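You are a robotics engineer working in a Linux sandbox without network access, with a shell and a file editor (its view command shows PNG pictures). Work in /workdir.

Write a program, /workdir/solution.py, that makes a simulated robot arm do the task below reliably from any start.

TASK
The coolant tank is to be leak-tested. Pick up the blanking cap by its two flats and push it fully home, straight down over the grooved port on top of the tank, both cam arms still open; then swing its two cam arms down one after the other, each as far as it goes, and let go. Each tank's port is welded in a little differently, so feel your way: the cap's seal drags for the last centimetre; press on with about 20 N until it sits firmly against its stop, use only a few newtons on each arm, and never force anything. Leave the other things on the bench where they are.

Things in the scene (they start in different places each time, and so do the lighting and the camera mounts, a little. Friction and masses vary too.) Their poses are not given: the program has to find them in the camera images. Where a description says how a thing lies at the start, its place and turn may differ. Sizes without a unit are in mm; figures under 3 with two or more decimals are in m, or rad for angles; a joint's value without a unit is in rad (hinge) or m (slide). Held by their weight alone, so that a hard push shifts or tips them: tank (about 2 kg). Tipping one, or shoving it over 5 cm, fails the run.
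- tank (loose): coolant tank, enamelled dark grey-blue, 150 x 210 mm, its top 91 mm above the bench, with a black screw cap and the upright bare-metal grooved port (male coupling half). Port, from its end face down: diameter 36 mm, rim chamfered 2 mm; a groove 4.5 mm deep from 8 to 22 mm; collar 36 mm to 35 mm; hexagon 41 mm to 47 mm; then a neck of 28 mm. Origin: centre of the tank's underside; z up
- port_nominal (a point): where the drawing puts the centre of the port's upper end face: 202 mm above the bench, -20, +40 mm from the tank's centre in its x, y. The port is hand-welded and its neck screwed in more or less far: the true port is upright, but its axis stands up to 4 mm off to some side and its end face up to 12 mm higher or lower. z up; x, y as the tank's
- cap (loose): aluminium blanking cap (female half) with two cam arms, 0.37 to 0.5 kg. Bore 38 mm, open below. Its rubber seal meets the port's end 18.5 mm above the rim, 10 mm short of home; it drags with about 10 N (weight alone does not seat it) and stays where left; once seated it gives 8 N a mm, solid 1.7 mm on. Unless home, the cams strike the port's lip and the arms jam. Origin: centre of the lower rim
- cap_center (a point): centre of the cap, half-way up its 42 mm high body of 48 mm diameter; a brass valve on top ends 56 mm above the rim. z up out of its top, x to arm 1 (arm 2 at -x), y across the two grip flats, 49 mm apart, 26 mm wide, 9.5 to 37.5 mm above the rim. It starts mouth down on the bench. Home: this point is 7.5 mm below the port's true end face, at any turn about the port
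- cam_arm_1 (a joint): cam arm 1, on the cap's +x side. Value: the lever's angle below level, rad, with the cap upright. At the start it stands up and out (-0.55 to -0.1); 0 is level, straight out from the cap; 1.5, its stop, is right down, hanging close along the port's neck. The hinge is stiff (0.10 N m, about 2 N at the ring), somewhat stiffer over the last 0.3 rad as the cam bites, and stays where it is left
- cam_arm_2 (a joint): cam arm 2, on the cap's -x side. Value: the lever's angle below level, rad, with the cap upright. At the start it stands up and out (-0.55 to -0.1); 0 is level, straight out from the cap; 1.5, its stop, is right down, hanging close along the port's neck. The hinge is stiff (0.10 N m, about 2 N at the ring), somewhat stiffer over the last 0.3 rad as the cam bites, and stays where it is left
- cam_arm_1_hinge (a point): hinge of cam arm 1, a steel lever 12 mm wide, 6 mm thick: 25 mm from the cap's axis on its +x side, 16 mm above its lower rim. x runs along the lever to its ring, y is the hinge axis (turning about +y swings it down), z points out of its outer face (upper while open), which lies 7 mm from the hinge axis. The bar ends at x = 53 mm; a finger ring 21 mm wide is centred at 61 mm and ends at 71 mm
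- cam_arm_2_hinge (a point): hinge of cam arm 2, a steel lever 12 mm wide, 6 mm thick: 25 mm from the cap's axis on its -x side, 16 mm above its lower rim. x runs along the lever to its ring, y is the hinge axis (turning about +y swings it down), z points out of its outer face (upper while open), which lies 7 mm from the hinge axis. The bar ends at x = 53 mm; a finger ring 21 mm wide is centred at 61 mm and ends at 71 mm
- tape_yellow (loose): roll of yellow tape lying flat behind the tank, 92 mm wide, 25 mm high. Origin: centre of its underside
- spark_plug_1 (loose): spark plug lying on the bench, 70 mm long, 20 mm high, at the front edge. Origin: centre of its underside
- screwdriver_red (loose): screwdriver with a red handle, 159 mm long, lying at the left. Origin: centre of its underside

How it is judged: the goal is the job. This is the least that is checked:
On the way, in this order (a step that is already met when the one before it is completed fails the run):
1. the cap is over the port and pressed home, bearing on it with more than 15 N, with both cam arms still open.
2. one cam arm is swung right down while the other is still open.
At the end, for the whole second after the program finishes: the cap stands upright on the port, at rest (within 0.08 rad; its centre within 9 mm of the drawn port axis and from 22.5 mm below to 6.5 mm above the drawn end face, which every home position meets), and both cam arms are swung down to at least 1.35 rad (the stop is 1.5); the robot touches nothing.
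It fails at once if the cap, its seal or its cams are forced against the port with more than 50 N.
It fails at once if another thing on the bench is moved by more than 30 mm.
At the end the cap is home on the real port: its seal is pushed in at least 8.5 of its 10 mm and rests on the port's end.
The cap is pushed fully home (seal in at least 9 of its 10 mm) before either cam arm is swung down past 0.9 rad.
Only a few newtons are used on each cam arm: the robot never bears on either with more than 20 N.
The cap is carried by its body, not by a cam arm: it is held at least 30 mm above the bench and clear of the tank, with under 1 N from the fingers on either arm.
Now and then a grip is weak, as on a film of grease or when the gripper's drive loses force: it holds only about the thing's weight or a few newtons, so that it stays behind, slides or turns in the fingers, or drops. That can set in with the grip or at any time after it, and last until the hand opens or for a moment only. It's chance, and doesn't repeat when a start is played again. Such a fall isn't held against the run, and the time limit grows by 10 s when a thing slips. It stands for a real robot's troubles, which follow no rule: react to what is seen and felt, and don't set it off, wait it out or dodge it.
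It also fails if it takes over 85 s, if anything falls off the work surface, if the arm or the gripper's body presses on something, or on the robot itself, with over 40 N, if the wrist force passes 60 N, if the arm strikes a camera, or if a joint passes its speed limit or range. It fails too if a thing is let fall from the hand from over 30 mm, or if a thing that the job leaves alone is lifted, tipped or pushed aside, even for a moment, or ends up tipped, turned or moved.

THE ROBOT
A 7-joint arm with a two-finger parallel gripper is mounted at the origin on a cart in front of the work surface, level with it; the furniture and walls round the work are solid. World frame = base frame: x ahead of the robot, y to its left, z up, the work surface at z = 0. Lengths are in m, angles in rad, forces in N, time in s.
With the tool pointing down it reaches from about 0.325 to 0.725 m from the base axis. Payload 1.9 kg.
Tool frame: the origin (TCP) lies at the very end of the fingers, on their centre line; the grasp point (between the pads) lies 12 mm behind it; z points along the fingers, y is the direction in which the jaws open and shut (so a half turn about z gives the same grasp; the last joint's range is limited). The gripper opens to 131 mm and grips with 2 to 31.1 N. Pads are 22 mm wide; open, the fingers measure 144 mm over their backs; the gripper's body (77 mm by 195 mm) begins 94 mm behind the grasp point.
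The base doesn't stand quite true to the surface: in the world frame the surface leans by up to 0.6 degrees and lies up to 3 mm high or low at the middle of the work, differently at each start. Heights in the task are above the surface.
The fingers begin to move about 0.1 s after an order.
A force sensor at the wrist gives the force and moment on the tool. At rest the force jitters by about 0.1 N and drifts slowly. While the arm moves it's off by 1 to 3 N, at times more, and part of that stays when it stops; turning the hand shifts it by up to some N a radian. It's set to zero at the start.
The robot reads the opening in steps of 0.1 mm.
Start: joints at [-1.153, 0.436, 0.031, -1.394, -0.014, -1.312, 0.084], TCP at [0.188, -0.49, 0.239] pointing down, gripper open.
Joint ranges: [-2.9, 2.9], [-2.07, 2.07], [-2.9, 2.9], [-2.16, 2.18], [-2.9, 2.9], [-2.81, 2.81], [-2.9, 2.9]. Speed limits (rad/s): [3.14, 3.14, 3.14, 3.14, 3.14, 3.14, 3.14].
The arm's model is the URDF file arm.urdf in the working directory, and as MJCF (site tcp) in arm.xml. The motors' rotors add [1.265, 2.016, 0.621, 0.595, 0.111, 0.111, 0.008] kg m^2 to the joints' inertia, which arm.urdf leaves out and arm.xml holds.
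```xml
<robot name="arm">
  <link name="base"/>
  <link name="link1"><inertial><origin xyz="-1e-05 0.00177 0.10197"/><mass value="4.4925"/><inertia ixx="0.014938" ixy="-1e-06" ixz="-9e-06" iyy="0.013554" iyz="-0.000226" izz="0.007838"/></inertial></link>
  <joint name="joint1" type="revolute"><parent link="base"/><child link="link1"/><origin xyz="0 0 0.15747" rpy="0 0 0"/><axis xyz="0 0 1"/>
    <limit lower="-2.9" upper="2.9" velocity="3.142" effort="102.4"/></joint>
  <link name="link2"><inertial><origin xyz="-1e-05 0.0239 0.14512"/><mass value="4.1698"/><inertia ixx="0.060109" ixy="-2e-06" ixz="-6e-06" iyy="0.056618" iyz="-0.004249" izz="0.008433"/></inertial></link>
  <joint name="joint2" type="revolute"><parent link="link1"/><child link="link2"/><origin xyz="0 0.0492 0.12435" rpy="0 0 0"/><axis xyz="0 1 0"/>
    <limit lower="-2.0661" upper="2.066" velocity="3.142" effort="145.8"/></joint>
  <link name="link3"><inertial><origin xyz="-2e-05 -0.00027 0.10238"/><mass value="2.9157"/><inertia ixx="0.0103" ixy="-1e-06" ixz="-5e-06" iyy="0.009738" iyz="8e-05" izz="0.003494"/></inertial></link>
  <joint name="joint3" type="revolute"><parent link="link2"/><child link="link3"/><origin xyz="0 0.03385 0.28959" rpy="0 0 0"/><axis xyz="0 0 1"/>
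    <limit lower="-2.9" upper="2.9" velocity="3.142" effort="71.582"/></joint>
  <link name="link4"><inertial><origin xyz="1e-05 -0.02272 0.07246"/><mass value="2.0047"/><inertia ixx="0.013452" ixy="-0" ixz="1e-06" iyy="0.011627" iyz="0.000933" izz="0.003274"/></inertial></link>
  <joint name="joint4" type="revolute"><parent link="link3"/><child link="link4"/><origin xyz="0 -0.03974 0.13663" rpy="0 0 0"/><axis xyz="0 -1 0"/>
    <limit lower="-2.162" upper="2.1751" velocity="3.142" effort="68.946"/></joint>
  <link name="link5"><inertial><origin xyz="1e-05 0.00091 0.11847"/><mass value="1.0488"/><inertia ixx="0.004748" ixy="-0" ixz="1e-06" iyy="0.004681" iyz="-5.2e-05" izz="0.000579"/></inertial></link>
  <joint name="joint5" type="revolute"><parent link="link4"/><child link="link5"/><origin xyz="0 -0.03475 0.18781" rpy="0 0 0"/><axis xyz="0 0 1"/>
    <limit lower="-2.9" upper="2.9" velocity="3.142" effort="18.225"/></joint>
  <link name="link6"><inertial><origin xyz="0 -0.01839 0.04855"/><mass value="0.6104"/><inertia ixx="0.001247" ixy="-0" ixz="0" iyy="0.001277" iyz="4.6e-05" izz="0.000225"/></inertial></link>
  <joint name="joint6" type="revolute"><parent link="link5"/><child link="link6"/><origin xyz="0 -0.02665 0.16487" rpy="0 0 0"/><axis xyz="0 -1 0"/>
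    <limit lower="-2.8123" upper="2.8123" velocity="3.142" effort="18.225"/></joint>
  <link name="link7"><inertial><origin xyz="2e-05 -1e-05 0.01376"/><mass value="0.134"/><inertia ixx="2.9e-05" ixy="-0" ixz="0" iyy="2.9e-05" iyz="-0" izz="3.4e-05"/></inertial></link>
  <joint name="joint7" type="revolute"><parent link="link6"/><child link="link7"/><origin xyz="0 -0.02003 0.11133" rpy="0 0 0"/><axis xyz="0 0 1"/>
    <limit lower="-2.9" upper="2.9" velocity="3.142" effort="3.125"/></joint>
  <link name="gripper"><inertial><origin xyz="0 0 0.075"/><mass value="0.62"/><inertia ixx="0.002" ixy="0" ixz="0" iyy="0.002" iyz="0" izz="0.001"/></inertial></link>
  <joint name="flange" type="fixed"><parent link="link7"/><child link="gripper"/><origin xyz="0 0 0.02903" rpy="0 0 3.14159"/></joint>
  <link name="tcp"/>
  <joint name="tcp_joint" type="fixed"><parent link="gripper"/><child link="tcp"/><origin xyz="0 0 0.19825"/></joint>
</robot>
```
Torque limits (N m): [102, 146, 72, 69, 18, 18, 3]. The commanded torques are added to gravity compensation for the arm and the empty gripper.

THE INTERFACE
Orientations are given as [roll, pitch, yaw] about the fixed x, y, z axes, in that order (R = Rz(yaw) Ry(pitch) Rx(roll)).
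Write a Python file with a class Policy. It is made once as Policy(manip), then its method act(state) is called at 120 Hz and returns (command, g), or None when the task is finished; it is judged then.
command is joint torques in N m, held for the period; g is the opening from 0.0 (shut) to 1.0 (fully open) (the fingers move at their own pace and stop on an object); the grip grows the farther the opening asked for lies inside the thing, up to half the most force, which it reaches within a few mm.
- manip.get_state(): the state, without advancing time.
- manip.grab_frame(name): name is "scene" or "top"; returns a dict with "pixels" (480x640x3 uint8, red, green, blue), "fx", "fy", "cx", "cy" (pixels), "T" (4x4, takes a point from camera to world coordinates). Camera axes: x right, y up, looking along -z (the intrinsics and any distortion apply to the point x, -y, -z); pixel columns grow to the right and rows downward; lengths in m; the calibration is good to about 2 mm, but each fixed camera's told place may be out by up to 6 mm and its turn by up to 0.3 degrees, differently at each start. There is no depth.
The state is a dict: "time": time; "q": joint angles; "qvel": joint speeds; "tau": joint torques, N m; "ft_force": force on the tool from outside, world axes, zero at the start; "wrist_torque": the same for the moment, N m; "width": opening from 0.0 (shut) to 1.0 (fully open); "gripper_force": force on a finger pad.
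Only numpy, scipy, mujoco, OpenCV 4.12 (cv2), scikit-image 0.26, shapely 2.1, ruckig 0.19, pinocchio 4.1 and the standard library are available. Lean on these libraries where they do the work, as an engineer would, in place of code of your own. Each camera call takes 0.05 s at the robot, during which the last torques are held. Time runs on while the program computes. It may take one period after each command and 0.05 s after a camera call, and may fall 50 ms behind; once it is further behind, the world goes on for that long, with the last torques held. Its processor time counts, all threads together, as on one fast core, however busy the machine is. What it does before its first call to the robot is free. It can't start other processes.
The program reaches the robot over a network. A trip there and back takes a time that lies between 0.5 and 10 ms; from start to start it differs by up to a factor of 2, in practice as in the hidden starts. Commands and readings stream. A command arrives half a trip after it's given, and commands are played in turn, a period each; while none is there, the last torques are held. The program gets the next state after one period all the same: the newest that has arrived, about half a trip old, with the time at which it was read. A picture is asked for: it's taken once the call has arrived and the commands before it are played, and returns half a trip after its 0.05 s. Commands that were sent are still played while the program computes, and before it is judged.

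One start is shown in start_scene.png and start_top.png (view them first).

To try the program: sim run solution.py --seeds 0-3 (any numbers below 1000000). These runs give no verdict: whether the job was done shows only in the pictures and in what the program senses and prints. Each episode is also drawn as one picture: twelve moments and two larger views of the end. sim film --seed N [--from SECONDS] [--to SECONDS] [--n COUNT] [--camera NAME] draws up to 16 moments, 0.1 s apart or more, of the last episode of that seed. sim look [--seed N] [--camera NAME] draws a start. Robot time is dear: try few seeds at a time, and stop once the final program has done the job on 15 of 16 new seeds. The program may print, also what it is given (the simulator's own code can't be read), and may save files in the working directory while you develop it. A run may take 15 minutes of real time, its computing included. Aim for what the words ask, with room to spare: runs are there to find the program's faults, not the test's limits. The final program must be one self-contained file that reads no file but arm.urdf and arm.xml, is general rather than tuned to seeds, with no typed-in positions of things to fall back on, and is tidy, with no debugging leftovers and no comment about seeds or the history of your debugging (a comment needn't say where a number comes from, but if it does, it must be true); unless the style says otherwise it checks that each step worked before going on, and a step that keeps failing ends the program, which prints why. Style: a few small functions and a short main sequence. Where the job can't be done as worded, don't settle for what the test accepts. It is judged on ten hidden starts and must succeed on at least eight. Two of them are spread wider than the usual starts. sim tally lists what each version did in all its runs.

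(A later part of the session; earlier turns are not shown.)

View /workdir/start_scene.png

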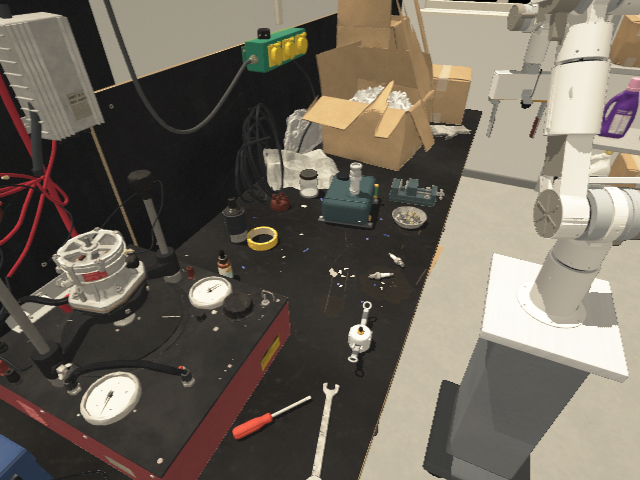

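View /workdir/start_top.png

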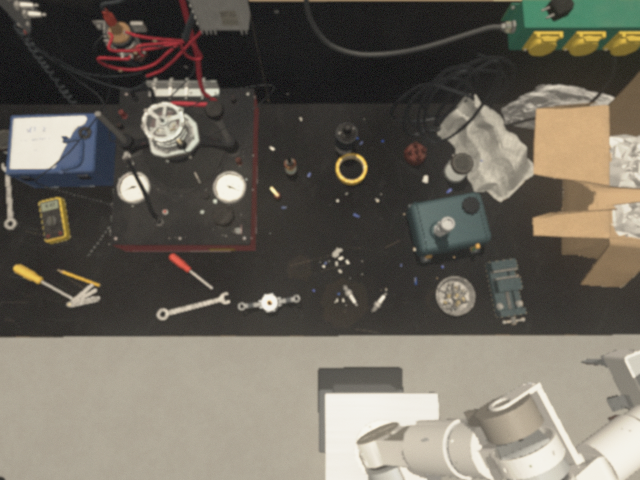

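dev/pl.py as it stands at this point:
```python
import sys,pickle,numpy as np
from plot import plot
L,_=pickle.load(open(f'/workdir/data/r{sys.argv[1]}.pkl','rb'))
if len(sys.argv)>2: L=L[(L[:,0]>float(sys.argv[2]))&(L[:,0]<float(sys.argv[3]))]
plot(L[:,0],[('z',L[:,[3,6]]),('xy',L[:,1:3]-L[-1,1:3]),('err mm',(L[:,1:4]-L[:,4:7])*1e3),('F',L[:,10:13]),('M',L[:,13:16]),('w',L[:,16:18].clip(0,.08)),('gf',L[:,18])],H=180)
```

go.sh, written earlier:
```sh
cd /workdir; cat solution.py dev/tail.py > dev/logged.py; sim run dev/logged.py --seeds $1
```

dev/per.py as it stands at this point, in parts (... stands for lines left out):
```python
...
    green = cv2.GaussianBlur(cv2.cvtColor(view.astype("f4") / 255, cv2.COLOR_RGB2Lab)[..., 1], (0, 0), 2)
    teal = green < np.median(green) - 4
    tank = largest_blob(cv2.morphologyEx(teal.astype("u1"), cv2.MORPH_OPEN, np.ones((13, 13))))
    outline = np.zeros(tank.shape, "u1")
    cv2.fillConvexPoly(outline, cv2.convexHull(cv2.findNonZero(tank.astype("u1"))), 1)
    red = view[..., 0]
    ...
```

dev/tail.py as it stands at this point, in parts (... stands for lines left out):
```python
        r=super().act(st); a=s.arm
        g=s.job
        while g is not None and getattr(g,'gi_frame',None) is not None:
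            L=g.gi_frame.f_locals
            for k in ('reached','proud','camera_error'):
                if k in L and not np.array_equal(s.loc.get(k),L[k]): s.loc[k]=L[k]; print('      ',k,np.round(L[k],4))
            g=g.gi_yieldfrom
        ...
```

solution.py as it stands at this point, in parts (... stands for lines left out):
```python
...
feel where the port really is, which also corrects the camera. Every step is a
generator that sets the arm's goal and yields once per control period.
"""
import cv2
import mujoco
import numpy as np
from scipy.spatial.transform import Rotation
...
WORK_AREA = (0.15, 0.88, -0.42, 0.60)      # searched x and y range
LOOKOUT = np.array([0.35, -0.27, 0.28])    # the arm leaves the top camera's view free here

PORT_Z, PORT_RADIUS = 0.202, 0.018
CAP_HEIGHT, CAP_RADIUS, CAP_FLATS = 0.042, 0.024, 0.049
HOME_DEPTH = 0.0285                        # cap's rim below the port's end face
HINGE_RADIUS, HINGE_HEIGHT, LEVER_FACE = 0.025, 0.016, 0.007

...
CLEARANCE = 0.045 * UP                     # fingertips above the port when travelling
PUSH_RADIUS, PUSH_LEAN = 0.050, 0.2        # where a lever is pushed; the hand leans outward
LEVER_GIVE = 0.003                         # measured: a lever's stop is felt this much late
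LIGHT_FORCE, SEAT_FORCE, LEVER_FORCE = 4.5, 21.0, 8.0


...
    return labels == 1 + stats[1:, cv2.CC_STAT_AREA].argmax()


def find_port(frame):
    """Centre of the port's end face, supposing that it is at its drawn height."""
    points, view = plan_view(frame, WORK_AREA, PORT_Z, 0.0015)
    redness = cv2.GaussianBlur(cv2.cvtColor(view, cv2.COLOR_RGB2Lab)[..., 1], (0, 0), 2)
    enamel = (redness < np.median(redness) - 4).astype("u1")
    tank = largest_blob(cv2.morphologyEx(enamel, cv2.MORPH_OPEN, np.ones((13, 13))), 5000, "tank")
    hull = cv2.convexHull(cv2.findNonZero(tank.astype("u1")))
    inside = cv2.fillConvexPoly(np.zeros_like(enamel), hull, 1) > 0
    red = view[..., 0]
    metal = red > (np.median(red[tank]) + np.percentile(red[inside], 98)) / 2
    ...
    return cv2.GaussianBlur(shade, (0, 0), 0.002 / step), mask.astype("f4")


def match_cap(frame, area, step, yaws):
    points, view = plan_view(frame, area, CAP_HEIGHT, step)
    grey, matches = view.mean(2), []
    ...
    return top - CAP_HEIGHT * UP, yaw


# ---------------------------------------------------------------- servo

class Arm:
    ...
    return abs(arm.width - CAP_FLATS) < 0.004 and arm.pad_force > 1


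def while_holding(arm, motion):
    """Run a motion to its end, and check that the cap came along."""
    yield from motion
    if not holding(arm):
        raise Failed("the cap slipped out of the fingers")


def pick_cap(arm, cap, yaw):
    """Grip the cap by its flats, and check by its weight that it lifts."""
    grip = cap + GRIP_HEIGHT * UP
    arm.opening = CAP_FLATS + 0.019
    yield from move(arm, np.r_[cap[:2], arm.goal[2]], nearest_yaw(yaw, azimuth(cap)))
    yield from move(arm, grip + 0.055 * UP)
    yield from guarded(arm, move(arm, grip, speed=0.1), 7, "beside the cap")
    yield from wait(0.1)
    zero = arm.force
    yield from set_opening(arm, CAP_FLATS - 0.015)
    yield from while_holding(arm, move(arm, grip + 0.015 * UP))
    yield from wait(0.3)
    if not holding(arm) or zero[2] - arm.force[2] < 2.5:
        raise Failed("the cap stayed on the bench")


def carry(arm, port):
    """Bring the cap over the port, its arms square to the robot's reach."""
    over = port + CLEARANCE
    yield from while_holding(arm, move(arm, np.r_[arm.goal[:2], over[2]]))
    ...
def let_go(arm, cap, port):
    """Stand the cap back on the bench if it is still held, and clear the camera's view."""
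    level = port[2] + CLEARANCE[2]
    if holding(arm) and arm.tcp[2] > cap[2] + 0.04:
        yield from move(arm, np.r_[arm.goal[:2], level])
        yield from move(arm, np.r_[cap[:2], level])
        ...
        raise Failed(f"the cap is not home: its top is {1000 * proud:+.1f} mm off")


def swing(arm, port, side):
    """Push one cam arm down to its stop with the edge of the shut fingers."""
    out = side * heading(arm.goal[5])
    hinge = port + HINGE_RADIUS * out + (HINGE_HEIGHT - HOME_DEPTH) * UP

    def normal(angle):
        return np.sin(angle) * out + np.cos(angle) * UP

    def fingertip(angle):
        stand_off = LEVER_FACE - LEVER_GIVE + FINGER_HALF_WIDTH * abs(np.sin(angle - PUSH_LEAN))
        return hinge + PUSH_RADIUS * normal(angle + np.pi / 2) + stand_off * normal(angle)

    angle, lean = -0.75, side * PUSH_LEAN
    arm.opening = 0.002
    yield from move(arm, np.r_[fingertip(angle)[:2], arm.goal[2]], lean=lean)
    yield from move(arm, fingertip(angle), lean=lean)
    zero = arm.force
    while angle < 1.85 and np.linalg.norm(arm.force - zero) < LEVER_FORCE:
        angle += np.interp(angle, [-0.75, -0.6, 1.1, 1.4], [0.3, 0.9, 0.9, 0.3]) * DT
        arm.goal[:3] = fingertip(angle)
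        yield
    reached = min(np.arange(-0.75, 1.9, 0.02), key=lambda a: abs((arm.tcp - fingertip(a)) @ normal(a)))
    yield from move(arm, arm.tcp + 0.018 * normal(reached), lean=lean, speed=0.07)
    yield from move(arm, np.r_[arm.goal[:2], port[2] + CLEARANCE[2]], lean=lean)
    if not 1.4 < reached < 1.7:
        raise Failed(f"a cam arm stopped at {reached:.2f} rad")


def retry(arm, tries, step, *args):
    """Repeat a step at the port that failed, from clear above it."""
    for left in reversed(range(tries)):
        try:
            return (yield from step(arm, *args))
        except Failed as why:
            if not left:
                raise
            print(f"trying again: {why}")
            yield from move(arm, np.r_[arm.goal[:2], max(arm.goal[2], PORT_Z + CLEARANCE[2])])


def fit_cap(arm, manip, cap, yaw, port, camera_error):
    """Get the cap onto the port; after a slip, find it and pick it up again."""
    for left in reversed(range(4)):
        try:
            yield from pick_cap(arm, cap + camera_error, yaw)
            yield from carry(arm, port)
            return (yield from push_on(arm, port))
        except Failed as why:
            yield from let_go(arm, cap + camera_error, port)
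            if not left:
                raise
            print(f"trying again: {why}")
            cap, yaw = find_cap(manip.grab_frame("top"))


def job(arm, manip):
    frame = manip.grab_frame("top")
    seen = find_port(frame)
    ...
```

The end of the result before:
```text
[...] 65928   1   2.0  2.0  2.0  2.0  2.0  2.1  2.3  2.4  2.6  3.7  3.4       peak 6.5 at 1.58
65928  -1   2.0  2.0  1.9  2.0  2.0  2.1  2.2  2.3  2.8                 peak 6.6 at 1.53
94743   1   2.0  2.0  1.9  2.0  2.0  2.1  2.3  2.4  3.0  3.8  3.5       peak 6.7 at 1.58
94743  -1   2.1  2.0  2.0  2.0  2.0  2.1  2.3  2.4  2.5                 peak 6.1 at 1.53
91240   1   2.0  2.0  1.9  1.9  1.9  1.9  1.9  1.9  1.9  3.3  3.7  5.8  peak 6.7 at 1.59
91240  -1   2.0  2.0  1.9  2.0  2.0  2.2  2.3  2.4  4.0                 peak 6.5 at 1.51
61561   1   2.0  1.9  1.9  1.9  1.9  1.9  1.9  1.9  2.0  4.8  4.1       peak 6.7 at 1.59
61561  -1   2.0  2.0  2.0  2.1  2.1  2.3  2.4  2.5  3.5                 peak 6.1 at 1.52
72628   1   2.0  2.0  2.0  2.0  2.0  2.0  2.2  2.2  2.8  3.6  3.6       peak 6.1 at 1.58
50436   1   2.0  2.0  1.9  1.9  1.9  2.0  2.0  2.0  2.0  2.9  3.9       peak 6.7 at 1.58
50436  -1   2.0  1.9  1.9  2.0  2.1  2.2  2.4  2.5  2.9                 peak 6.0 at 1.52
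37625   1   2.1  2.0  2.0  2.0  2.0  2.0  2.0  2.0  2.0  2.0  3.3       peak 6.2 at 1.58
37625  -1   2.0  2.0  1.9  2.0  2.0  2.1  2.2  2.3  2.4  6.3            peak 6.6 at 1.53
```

```bash
cd /workdir; python - <<'E'
s=open('solution.py').read()
def rep(a,b):
    global s
    assert s.count(a)==1,a
    s=s.replace(a,b)
def block(a,b,new):
    global s
    i=s.index(a); j=s.index(b,i); s=s[:i]+new+s[j:]
rep("PORT_Z, PORT_RADIUS = 0.202, 0.018","TANK_TOP, PORT_Z, PORT_RADIUS = 0.091, 0.202, 0.018")
rep("HOME_DEPTH = 0.0285                        # cap's rim below the port's end face","SEAL_DEPTH, HOME_DEPTH = 0.0185, 0.0285    # cap's rim below the port's end face")
rep("LIGHT_FORCE, SEAT_FORCE, LEVER_FORCE = 4.5, 21.0, 8.0","LIGHT_FORCE, SEAT_FORCE = 4.5, 21.0\nSTOP_FORCE, JAM_FORCE = 4.0, 9.0           # on a lever; a harder push can slide the tank")
block("def find_port","    cv2_dummy" if 0 else "    hull = cv2",'''def enamel(view):
    """Where a plan view of the work area has the tank's blue-green."""
    redness = cv2.GaussianBlur(cv2.cvtColor(view, cv2.COLOR_RGB2Lab)[..., 1], (0, 0), 2)
    return (redness < np.median(redness) - 4).astype("u1")


def find_port(frame):
    """Centre of the port's end face, supposing that it is at its drawn height."""
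    points, view = plan_view(frame, WORK_AREA, PORT_Z, 0.0015)
    tank = largest_blob(cv2.morphologyEx(enamel(view), cv2.MORPH_OPEN, np.ones((13, 13))), 5000, "tank")
''')
rep("np.zeros_like(enamel)",'np.zeros(tank.shape, "u1")')
block("def match_cap","# ---------------------------------------------------------------- servo",'''def match_cap(frame, area, z, step, yaws):
    points, view = plan_view(frame, area, z, step)
    grey, matches = view.mean(2), []
    for yaw in yaws:
        template, mask = cap_template(yaw, step)
        score = cv2.matchTemplate(grey, template, cv2.TM_CCOEFF_NORMED, mask=mask)
        _, best, _, (j, i) = cv2.minMaxLoc(np.where(abs(score) <= 1, score, 0))
        matches.append((best, points[i + len(mask) // 2, j + len(mask) // 2], yaw))
    return max(matches, key=lambda match: match[0])


def find_cap(frame, level=0.0):
    """Centre of the cap's rim and direction of its arms, supposing it stands at that level."""
    z = level + CAP_HEIGHT
    _, (x, y, _), yaw = match_cap(frame, WORK_AREA, z, 0.004, np.arange(0, np.pi, 0.1))
    near = (x - 0.112, x + 0.112, y - 0.112, y + 0.112)
    score, top, yaw = match_cap(frame, near, z, 0.001, yaw + np.linspace(-0.08, 0.08, 9))
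    if score < 0.6:
        raise Failed("no upright cap is in sight")
    return top - CAP_HEIGHT * UP, yaw


def find_lost_cap(frame, port):
    """Like find_cap, for a cap that may have landed on the port, the tank or the bench."""
    with suppress(Failed):
        cap, yaw = find_cap(frame, port[2] - SEAL_DEPTH)
        if np.linalg.norm((cap - port)[:2]) < 0.012:
            return cap, yaw
    with suppress(Failed):
        cap, yaw = find_cap(frame, TANK_TOP)
        points, view = plan_view(frame, WORK_AREA, TANK_TOP + CAP_HEIGHT, 0.0015)
        if enamel(view)[np.linalg.norm((points - cap)[..., :2], axis=2) < 0.045].mean() > 0.2:
            return cap, yaw
    return find_cap(frame)


''')
rep("import cv2\n","from contextlib import suppress\n\nimport cv2\n")
block("def while_holding","def carry",'''def while_holding(arm, motion):
    """Run a motion to its end, and check that the cap came along."""
    yield from motion
    if not holding(arm):
        raise Failed("the cap slipped out of the fingers")


def pick_cap(arm, cap, yaw):
    """Grip the cap by its flats, and check by its weight that it lifts."""
    grip = cap + GRIP_HEIGHT * UP
    arm.opening = CAP_FLATS + 0.019
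    yield from move(arm, np.r_[cap[:2], arm.goal[2]], nearest_yaw(yaw, azimuth(cap)))
    if cap[2] < TANK_TOP:
        yield from move(arm, grip + 0.055 * UP)
    yield from guarded(arm, move(arm, grip, speed=0.1), 7, "beside the cap")
    yield from wait(0.1)
    zero = arm.force
    yield from set_opening(arm, CAP_FLATS - 0.015)
    yield from move(arm, grip + 0.015 * UP, speed=0.06)
    yield from wait(0.3)
    if not holding(arm) or zero[2] - arm.force[2] < 2.8:
        raise Failed("the cap stayed behind")


''')
block("def swing","def retry",'''def swing(arm, port, side):
    """Push one cam arm down to its stop with the edge of the shut fingers."""
    out = side * heading(arm.goal[5])
    hinge = port + HINGE_RADIUS * out + (HINGE_HEIGHT - HOME_DEPTH) * UP
    face = LEVER_FACE - LEVER_GIVE

    def normal(angle):
        return np.sin(angle) * out + np.cos(angle) * UP

    def fingertip(angle):
        stand_off = face + FINGER_HALF_WIDTH * abs(np.sin(angle - PUSH_LEAN))
        return hinge + PUSH_RADIUS * normal(angle + np.pi / 2) + stand_off * normal(angle)

    angle, lean = -0.75, side * PUSH_LEAN
    arm.opening = 0.002
    yield from move(arm, np.r_[fingertip(angle)[:2], arm.goal[2]], lean=lean)
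    yield from move(arm, fingertip(angle), lean=lean)
    zero = arm.force
    while True:
        edge = arm.tcp - FINGER_HALF_WIDTH * normal(PUSH_LEAN + np.pi / 2) - hinge
        reached = np.arctan2(-edge[2], edge @ out) + face / np.linalg.norm(edge)
        push = 2 * arm.pad_force    # the reading is the mean of the two pads
        at_stop = reached > 1.42 and push > STOP_FORCE
        if at_stop or reached > 1.6 or angle > 1.8 or np.linalg.norm(arm.force - zero) > JAM_FORCE:
            break
        angle += np.interp(angle, [-0.75, -0.6, 1.1, 1.4], [0.3, 0.9, 0.9, 0.25]) * DT
        arm.goal[:3] = fingertip(angle)
        yield
    yield from move(arm, arm.tcp + 0.018 * normal(reached), lean=lean, speed=0.07)
    yield from move(arm, np.r_[arm.goal[:2], port[2] + CLEARANCE[2]], lean=lean)
    if reached < 1.42 or push < 1:
        raise Failed(f"a cam arm is not at its stop: {push:.1f} N at {reached:.2f} rad")


''')
block("def fit_cap","def job",'''def fit_cap(arm, manip, cap, yaw, port, camera_error):
    """Get the cap onto the port; after a slip, find it and pick it up again."""
    for left in reversed(range(4)):
        try:
            yield from pick_cap(arm, cap + camera_error, yaw)
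            yield from carry(arm, port)
            return (yield from push_on(arm, port))
        except Failed as why:
            yield from let_go(arm, cap + camera_error, port)
            if not left:
                raise
            print(f"trying again: {why}")
            cap, yaw = find_lost_cap(manip.grab_frame("top"), port - camera_error)


''')
rep("arm.tcp[2] > cap[2] + 0.04","arm.tcp[2] > cap[2] + 0.04")
open('solution.py','w').write(s)
t=open('dev/tail.py').read()
t=t.replace("for k in ('reached','proud','camera_error'):","for k in ('proud','camera_error'):")
t=t.replace("        g=s.job\n","        g=s.job; s.stack=[]\n").replace("            L=g.gi_frame.f_locals\n","""            L=g.gi_frame.f_locals; s.stack.append(g.gi_code.co_name)
            if 'at_stop' in L and g.gi_yieldfrom is not None and s.loc.get('re')!=L['reached']: s.loc['re']=L['reached']; print('       reached %.3f push %.1f'%(L['reached'],L['push']))
""")
open('dev/tail.py','w').write(t)
E
cat > dev/inject.py <<'E'


# ---- injected faults (development only)
_MODE=eval(open('/workdir/dev/modes.txt').read())
def _mode(): return _MODE.get('%05d'%int(abs(_FR[0]['T'][0,3])*1e7%1e5),('none',0)) if _FR else ('none',0)
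_pick=pick_cap; _N=[0]
def pick_cap(arm,cap,yaw):
    _N[0]+=1; m,v=_mode()
    if _N[0]==1:
        print('INJECT',m,v)
        if m=='high': cap=cap+v*UP
        if m=='side': cap=cap+v*heading(yaw)
        if m=='tilt':
            arm.opening=.068; y=nearest_yaw(yaw,azimuth(cap)); g=cap+GRIP_HEIGHT*UP-.013*np.sin(v)*heading(y)
            yield from move(arm,np.r_[g[:2],arm.goal[2]],y); yield from move(arm,g+.055*UP,lean=v); yield from move(arm,g,lean=v,speed=.1)
            yield from set_opening(arm,.034); yield from move(arm,g+.06*UP,lean=v); yield from move(arm,g+.06*UP); return
    else: print('cap at',cap.round(3),round(yaw,2))
    yield from _pick(arm,cap,yaw)
_Q=Policy
class Policy(_Q):
    t0=None
    def act(s,st):
        r=super().act(st); m,v=_mode()
        if r is None or _N[0]!=1: return r
        if s.t0 is None and (m=='drop' and 'carry' in s.stack or m=='dropport' and 'push_on' in s.stack): s.t0=st['time']
        if s.t0 is not None and st['time']>s.t0+v and s.arm.opening<.04: return r[0],.0495/.131
        return r
E
cat > dev/modes.txt <<'E'
{'92720':('drop',.7),'11890':('drop',2.0),'46449':('dropport',.5),'80186':('high',.014),'43526':('tilt',.2),'22244':('drop',2.2)}
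E
cat > dev/goi.sh <<'E'
cd /workdir; cat solution.py dev/tail.py dev/inject.py > dev/injected.py; sim run dev/injected.py --seeds $1
E
bash dev/goi.sh 1-6 | sed 's/(forces.*limit)//' | tee dev/o2.log; bash dev/go.sh 14
```

```text
seed 1: stopped at 22.32 s: the force at the wrist passed 60 N (22.32 s, 1.02 s of it while the program computed)
  peaks : {'wrist_N': 61.35, 'joint_speed': 0.68}
  printed:
      0.5-  9.6 feel_port tcp=[587.5  -5.5 257.2] w=72.0 [587.5  -5.  213.4]
    INJECT drop 0.7
           camera_error [ 0.0043 -0.007   0.    ]
      9.6- 15.2 pick_cap tcp=[356.5 367.   26.7] w=48.9 
     15.2- 16.3 carry FAILED the cap slipped out of the fingers
     16.3- 19.2 let_go tcp=[ 349.7 -270.1  279.9] w=68.1 
    trying again: the cap slipped out of the fingers
    cap at [ 0.62  -0.029  0.   ] 1.66
seed 2: ran (52.15 s, 1.99 s of it while the program computed)
  peaks : {'wrist_N': 6.96, 'joint_speed': 0.67}
  printed:
      0.5- 10.8 feel_port tcp=[670.2 -35.4 250.6] w=72.0 [670.3 -35.3 206.8]
    INJECT drop 2.0
           camera_error [-0.0052 -0.001   0.    ]
     10.8- 16.2 pick_cap tcp=[383.9 383.   26.6] w=48.9 
     16.2- 19.4 carry FAILED the cap slipped out of the fingers
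     19.4- 21.7 let_go tcp=[ 349.8 -269.6  279.7] w=68.1 
    trying again: the cap slipped out of the fingers
    cap at [0.451 0.059 0.   ] 2.08
     21.7- 28.3 pick_cap FAILED the cap stayed behind
     28.3- 31.2 let_go tcp=[ 349.8 -269.5  279.7] w=68.1 
    trying again: the cap stayed behind
    cap at [ 0.688 -0.042  0.091] 2.38
     31.2- 38.1 pick_cap FAILED the cap stayed behind
     38.1- 40.9 let_go tcp=[ 349.8 -269.5  279.7] w=68.1 
    trying again: the cap stayed behind
    cap at [ 0.69  -0.036  0.091] 2.32
     40.9- 47.9 pick_cap FAILED the cap stayed behind
     47.9- 50.7 let_go tcp=[ 349.8 -269.5  279.7] w=68.1 
    giving up: the cap stayed behind
    log 11890
seed 3: ran (50.12 s, 0.53 s of it while the program computed)
  peaks : {'wrist_N': 20.34, 'joint_speed': 0.66}
  printed:
      0.5- 11.1 feel_port tcp=[598.5   7.8 238.7] w=72.0 [598.6   8.2 194.9]
    INJECT dropport 0.5
           camera_error [-0.0003  0.0045  0.    ]
     11.1- 15.5 pick_cap tcp=[471.  220.3  26.7] w=48.9 
     15.5- 17.9 carry tcp=[598.4   8.  239.8] w=48.9 
     18.2- 19.2 press tcp=[599.5   7.5 235.1] w=49.5 True F=[ 0.1 -0.2  4.7]
     19.2- 21.4 let_go tcp=[ 350.  -269.8  279.7] w=68.1 
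    trying again: the cap slipped out of the fingers
    cap at [0.598 0.009 0.176] 1.6
     21.4- 27.5 pick_cap tcp=[597.4   9.3 203. ] w=48.9 
     27.5- 28.5 carry tcp=[598.8   8.2 240.5] w=48.9 
     28.8- 31.3 press tcp=[598.6   8.4 192.8] w=48.9 False F=[-0.   0.1  0.2]
     31.3- 32.4 press tcp=[598.7   8.4 186.8] w=48.9 True F=[-1.4  1.2 20.4]
     32.4- 33.0 press tcp=[598.7   8.5 187. ] w=48.9 True F=[ 0.4 -0.4  4.8]
     34.2- 35.8 press tcp=[598.7   8.  208.1] w=24.0 True F=[-1.5  1.1 20.4]
           proud -0.0003
     33.3- 36.5 seat tcp=[598.3   9.2 238.9] w=24.0 
           reached 1.546 push 4.0
     36.5- 42.4 swing tcp=[599.3 -50.6 238.8] w=2.0 
           reached 1.507 push 4.1
     42.4- 48.4 swing tcp=[597.7  68.8 238.8] w=2.0 
    done: the cap is home and both cam arms are down
    log 46449
seed 4: ran (62.7 s, 1.02 s of it while the program computed)
  peaks : {'wrist_N': 20.52, 'joint_speed': 0.66}
  printed:
      0.5- 10.5 feel_port tcp=[578.8  66.  240. ] w=72.0 [578.8  66.6 196.3]
    INJECT high 0.014
           camera_error [ 0.0067 -0.0015  0.    ]
     10.5- 14.8 pick_cap tcp=[418.9 185.4  40.7] w=48.8 
     14.8- 17.0 carry tcp=[578.7  66.6 241.1] w=48.8 
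     17.3- 19.8 press tcp=[578.9  66.7 200.1] w=48.8 True F=[-0.4  0.6  4.1]
     20.4- 21.1 press tcp=[578.8  68.6 200.1] w=48.8 True F=[-0.2 -0.5  4. ]
     21.6- 22.3 press tcp=[579.1  66.1 200.1] w=48.8 True F=[-0.2  1.7  4.2]
     22.9- 23.6 press tcp=[578.7  68.7 200.1] w=48.8 True F=[ 0.3 -2.1  4.4]
     24.2- 24.8 press tcp=[579.1  66.  200.1] w=48.8 True F=[-0.4  2.8  4.3]
     27.5- 29.0 press tcp=[419.  185.4  26.2] w=48.8 True F=[-0.5  0.1  4.9]
     25.1- 32.1 let_go tcp=[ 349.6 -269.7  279.8] w=68.1 
    trying again: the cap does not go over the port
    cap at [0.42  0.185 0.   ] 1.68
     32.1- 38.1 pick_cap tcp=[419.9 185.5  26.7] w=48.9 
     38.1- 40.4 carry tcp=[578.7  66.6 241.1] w=48.9 
     40.7- 43.1 press tcp=[578.8  66.7 194.3] w=48.9 False F=[ 0.1  0.2 -0. ]
     43.1- 44.8 press tcp=[579.   66.6 175.9] w=48.9 True F=[-1.4  1.2 20.4]
     44.8- 45.4 press tcp=[578.9  66.6 176.1] w=48.9 True F=[ 0.9 -0.1  4.8]
     46.7- 48.3 press tcp=[578.7  66.7 209.5] w=24.0 True F=[-1.5  1.2 20.4]
           proud -0.0003
     45.7- 49.0 seat tcp=[578.6  66.9 240.3] w=24.0 
           reached 1.575 push 4.2
     49.0- 55.0 swing tcp=[572.1 123.6 240.2] w=2.0 
           reached 1.502 push 4.1
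     55.0- 61.0 swing tcp=[585.7   6.1 240.1] w=2.0 
    done: the cap is home and both cam arms are down
    log 80186
seed 5: ran (45.38 s, 0.33 s of it while the program computed)
  peaks : {'wrist_N': 20.56, 'joint_speed': 0.66}
  printed:
      0.5- 10.7 feel_port tcp=[547.4 -40.7 232.5] w=72.0 [547.6 -40.4 188.9]
    INJECT tilt 0.2
           camera_error [0.0022 0.     0.    ]
     15.4- 17.7 carry tcp=[547.3 -40.1 233.6] w=49.1 
     18.0- 20.0 press tcp=[547.8 -40.9 204.2] w=49.1 True F=[0.1 0.2 4.3]
     20.6- 21.2 press tcp=[547.6 -37.6 204.5] w=49.1 True F=[-0.1  0.1  3.9]
     21.8- 22.7 press tcp=[547.5 -45.4 201.5] w=49.1 True F=[ 0.  -0.8  4.1]
     23.3- 23.8 press tcp=[548.1 -33.5 204.5] w=49.1 True F=[-0.1 -0.   4.2]
     24.4- 25.6 press tcp=[547.4 -46.6 186.8] w=49.1 False F=[0.3 0.9 0.8]
     25.6- 27.6 press tcp=[547.6 -44.2 173.5] w=48.9 True F=[-1.1  1.1 20.2]
     27.6- 28.2 press tcp=[547.6 -44.2 173.7] w=48.9 True F=[ 0.9 -0.3  4.9]
     29.5- 31.1 press tcp=[547.5 -40.2 202.1] w=24.0 True F=[-1.4  1.  20.6]
           proud -0.0003
     28.6- 31.9 seat tcp=[547.4 -39.9 232.9] w=24.0 
           reached 1.511 push 4.0
     31.9- 37.5 swing tcp=[552.   19.6 232.8] w=2.0 
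           reached 1.528 push 4.1
     37.5- 43.6 swing tcp=[543.1 -99.9 232.8] w=2.0 
    done: the cap is home and both cam arms are down
    log 43526
seed 6: ran (33.37 s, 0.33 s of it while the program computed)
  peaks : {'wrist_N': 23.55, 'joint_speed': 0.68}
  printed:
      0.5- 10.3 feel_port tcp=[551.  -93.8 247.7] w=72.0 [551.1 -93.8 204.1]
    INJECT drop 2.2
           camera_error [-0.0016  0.0024  0.    ]
     10.3- 16.0 pick_cap tcp=[386.7 263.3  26.7] w=48.8 
     16.0- 18.9 carry tcp=[548.4 -95.5 249.7] w=49.5 
     19.2- 24.7 press tcp=[543.9 -93.3 202.7] w=49.5 True F=[1.8 1.  4.6]
     24.7- 25.5 press tcp=[544.  -93.4 202.4] w=49.5 True F=[-1.2  1.3 20.6]
     25.5- 26.1 press tcp=[543.9 -93.2 202.8] w=49.5 True F=[ 1.4 -0.3  4.5]
     27.3- 28.4 press tcp=[551.1 -93.8 211.5] w=49.5 False F=[ 0.2  0.2 -0. ]
           proud -0.0061
     26.4- 29.1 seat FAILED the cap is not home: its top is -6.1 mm off
    trying again: the cap is not home: its top is -6.1 mm off
     30.1- 31.2 press tcp=[551.1 -93.6 211.5] w=49.5 False F=[ 0.1 -0.1  0.1]
           proud -0.0061
     29.4- 31.9 seat FAILED the cap is not home: its top is -6.1 mm off
    giving up: the cap is not home: its top is -6.1 mm off
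    log 22244
seed 1 drawn, picture: /workdir/pics/film_42_1.png
seed 2 drawn, picture: /workdir/pics/film_42_2.png
seed 3 drawn, picture: /workdir/pics/film_42_3.png
seed 4 drawn, picture: /workdir/pics/film_42_4.png
seed 5 drawn, picture: /workdir/pics/film_42_5.png
seed 6 drawn, picture: /workdir/pics/film_42_6.png
6 run
seed 14: ran (43.28 s, 0.33 s of it while the program computed)
  peaks (forces smoothed over 0.04 s; joint_speed as a share of its limit): {'wrist_N': 20.29, 'joint_speed': 0.68}
  printed:
      0.5-  9.8 feel_port tcp=[555.7 -87.1 244.6] w=72.0 [555.8 -86.8 200.9]
           camera_error [ 0.0013 -0.006   0.    ]
      9.8- 15.7 pick_cap tcp=[415.6 330.   26.7] w=48.9 
     15.7- 18.9 carry tcp=[555.7 -86.7 245.9] w=48.9 
     19.2- 21.2 press tcp=[556.2 -86.3 212.2] w=48.9 True F=[-0.1  1.1  4. ]
     21.8- 22.4 press tcp=[555.1 -90.7 214.5] w=48.9 True F=[-0.5  0.2  4.1]
     23.0- 24.1 press tcp=[556.4 -83.3 198.9] w=48.9 False F=[ 0.2 -0.1  0. ]
     24.1- 25.5 press tcp=[556.7 -83.5 185.9] w=48.9 True F=[-1.3  1.1 20.6]
     25.5- 26.1 press tcp=[556.6 -83.4 186. ] w=48.9 True F=[ 0.9 -0.7  4.8]
     27.4- 28.9 press tcp=[555.8 -86.6 214.1] w=24.0 True F=[-1.4  1.2 20.3]
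           proud -0.0004
     26.4- 29.7 seat tcp=[555.7 -85.8 244.8] w=24.0 
           reached 1.563 push 4.1
     29.7- 35.5 swing tcp=[ 546.7 -144.1  244.8] w=2.0 
           reached 1.514 push 4.1
     35.5- 41.6 swing tcp=[565.1 -27.2 244.8] w=2.0 
    done: the cap is home and both cam arms are down
    log 72628
seed 14 drawn, picture: /workdir/pics/film_43_14.png
1 run
```

View /workdir/pics/film_42_1.png

View /workdir/pics/film_42_2.png

View /workdir/pics/film_42_6.png

```bash
cd /workdir; sim film --seed 1 --from 15.7 --to 16.8 --n 12; sim film --seed 2 --from 18.1 --to 19.2 --n 12;  sim film --seed 6 --from 18 --to 19.1 --n 12; cd dev; python pl.py 22244 16 27
```

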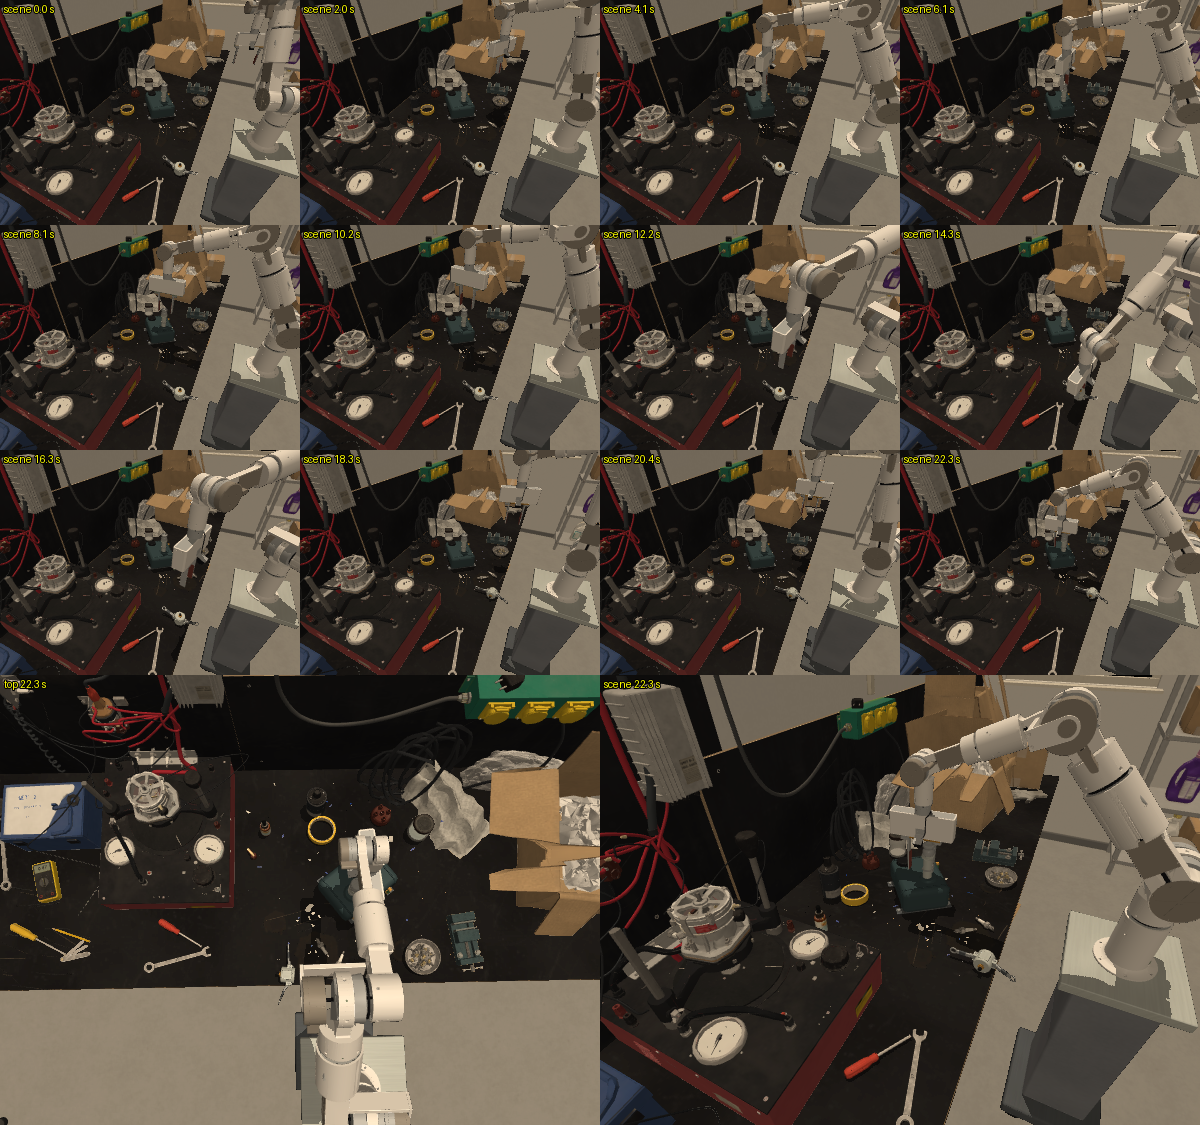

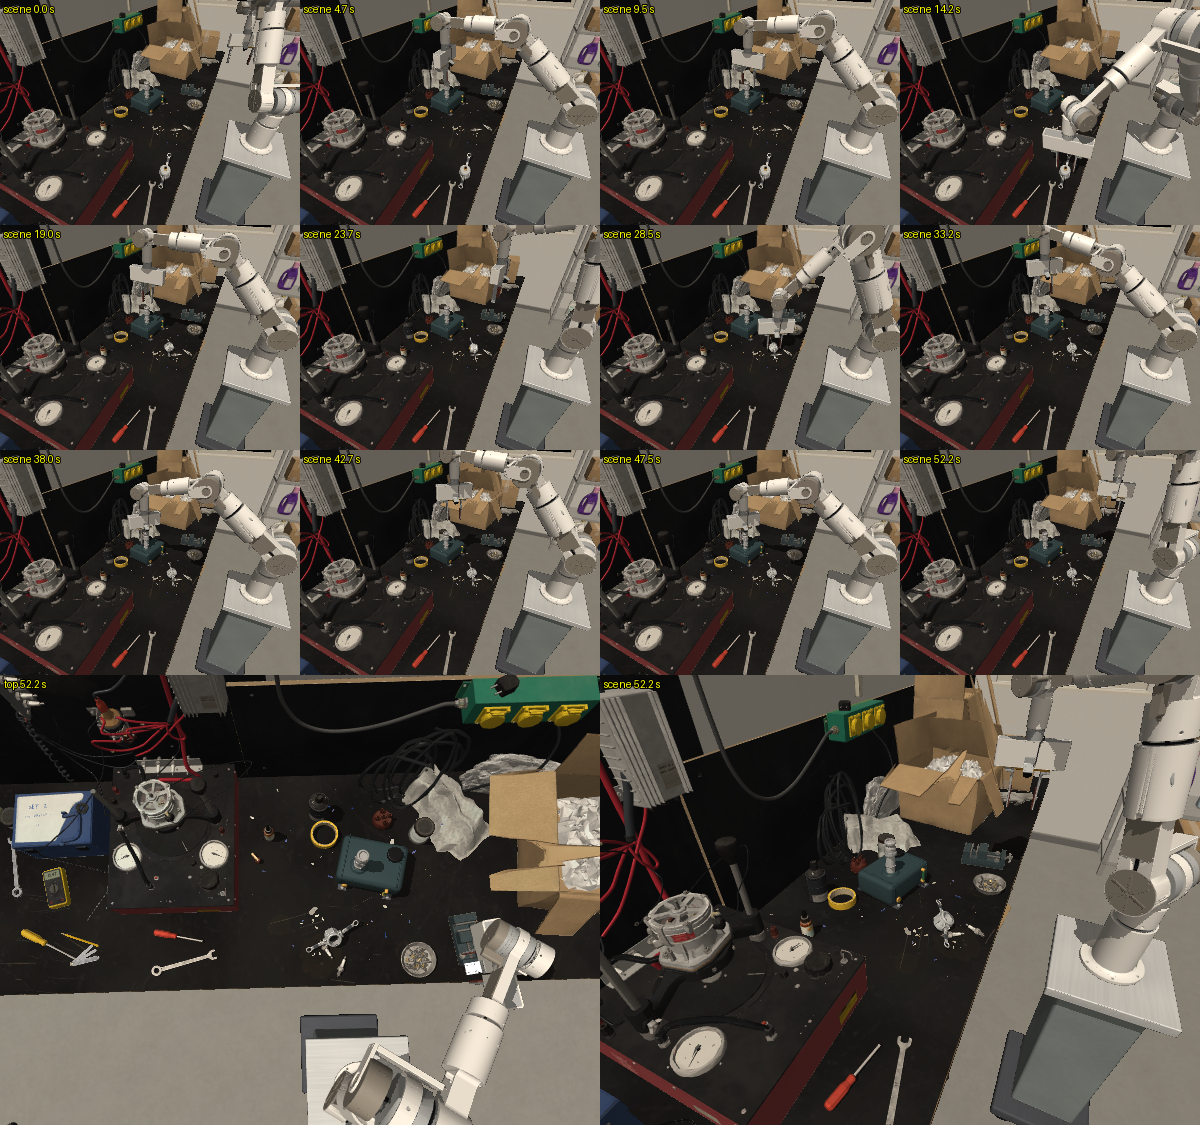

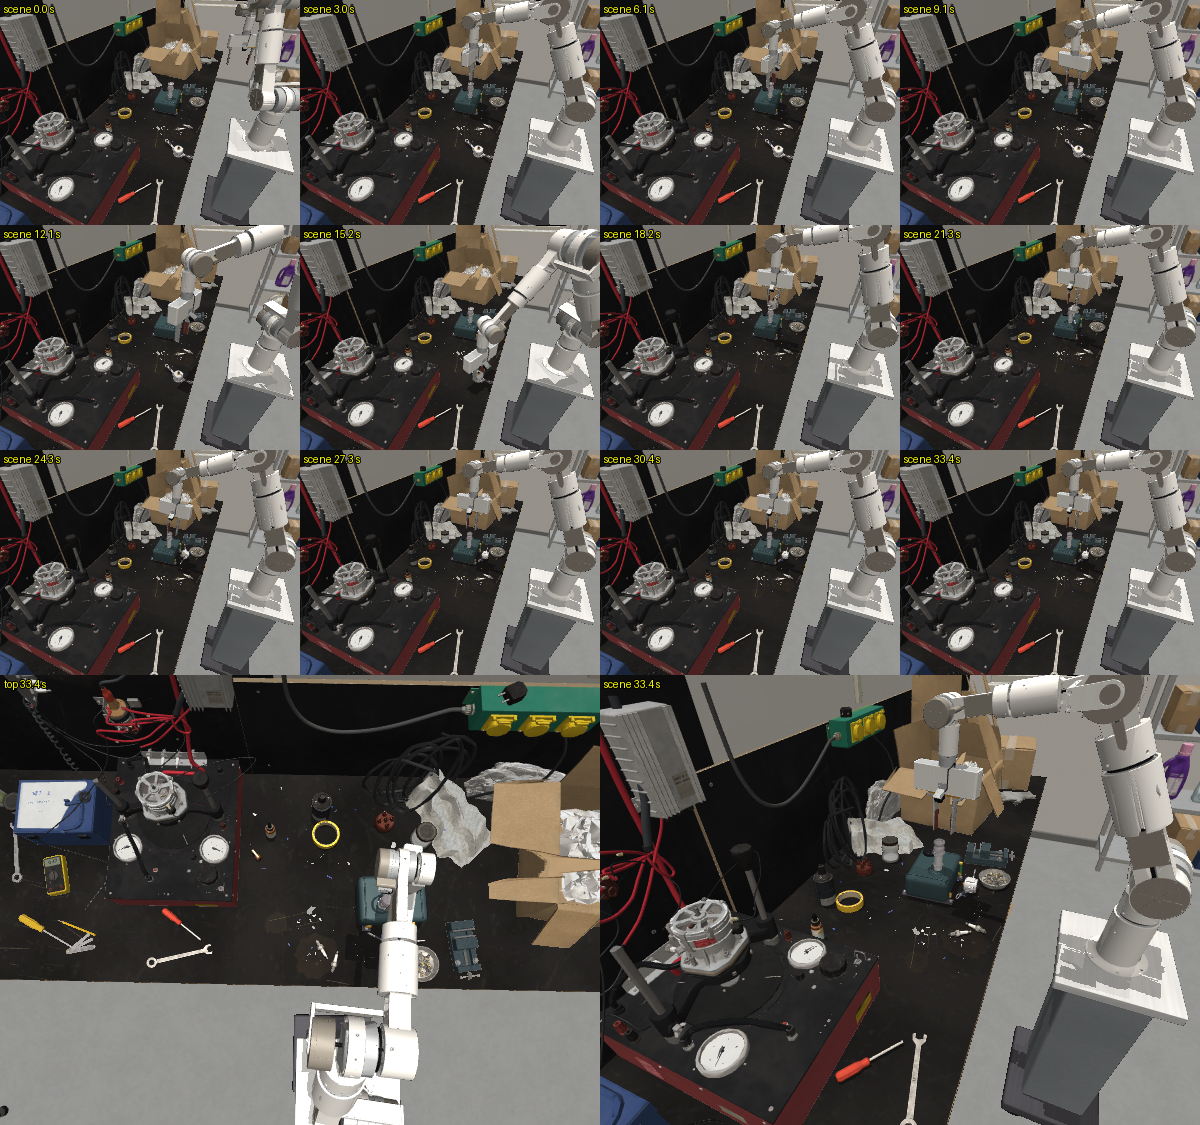

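```text
picture: /workdir/pics/part_1_1.png
picture: /workdir/pics/part_2_2.png
picture: /workdir/pics/part_3_6.png
```

View /workdir/pics/part_1_1.png

View /workdir/pics/plot.png

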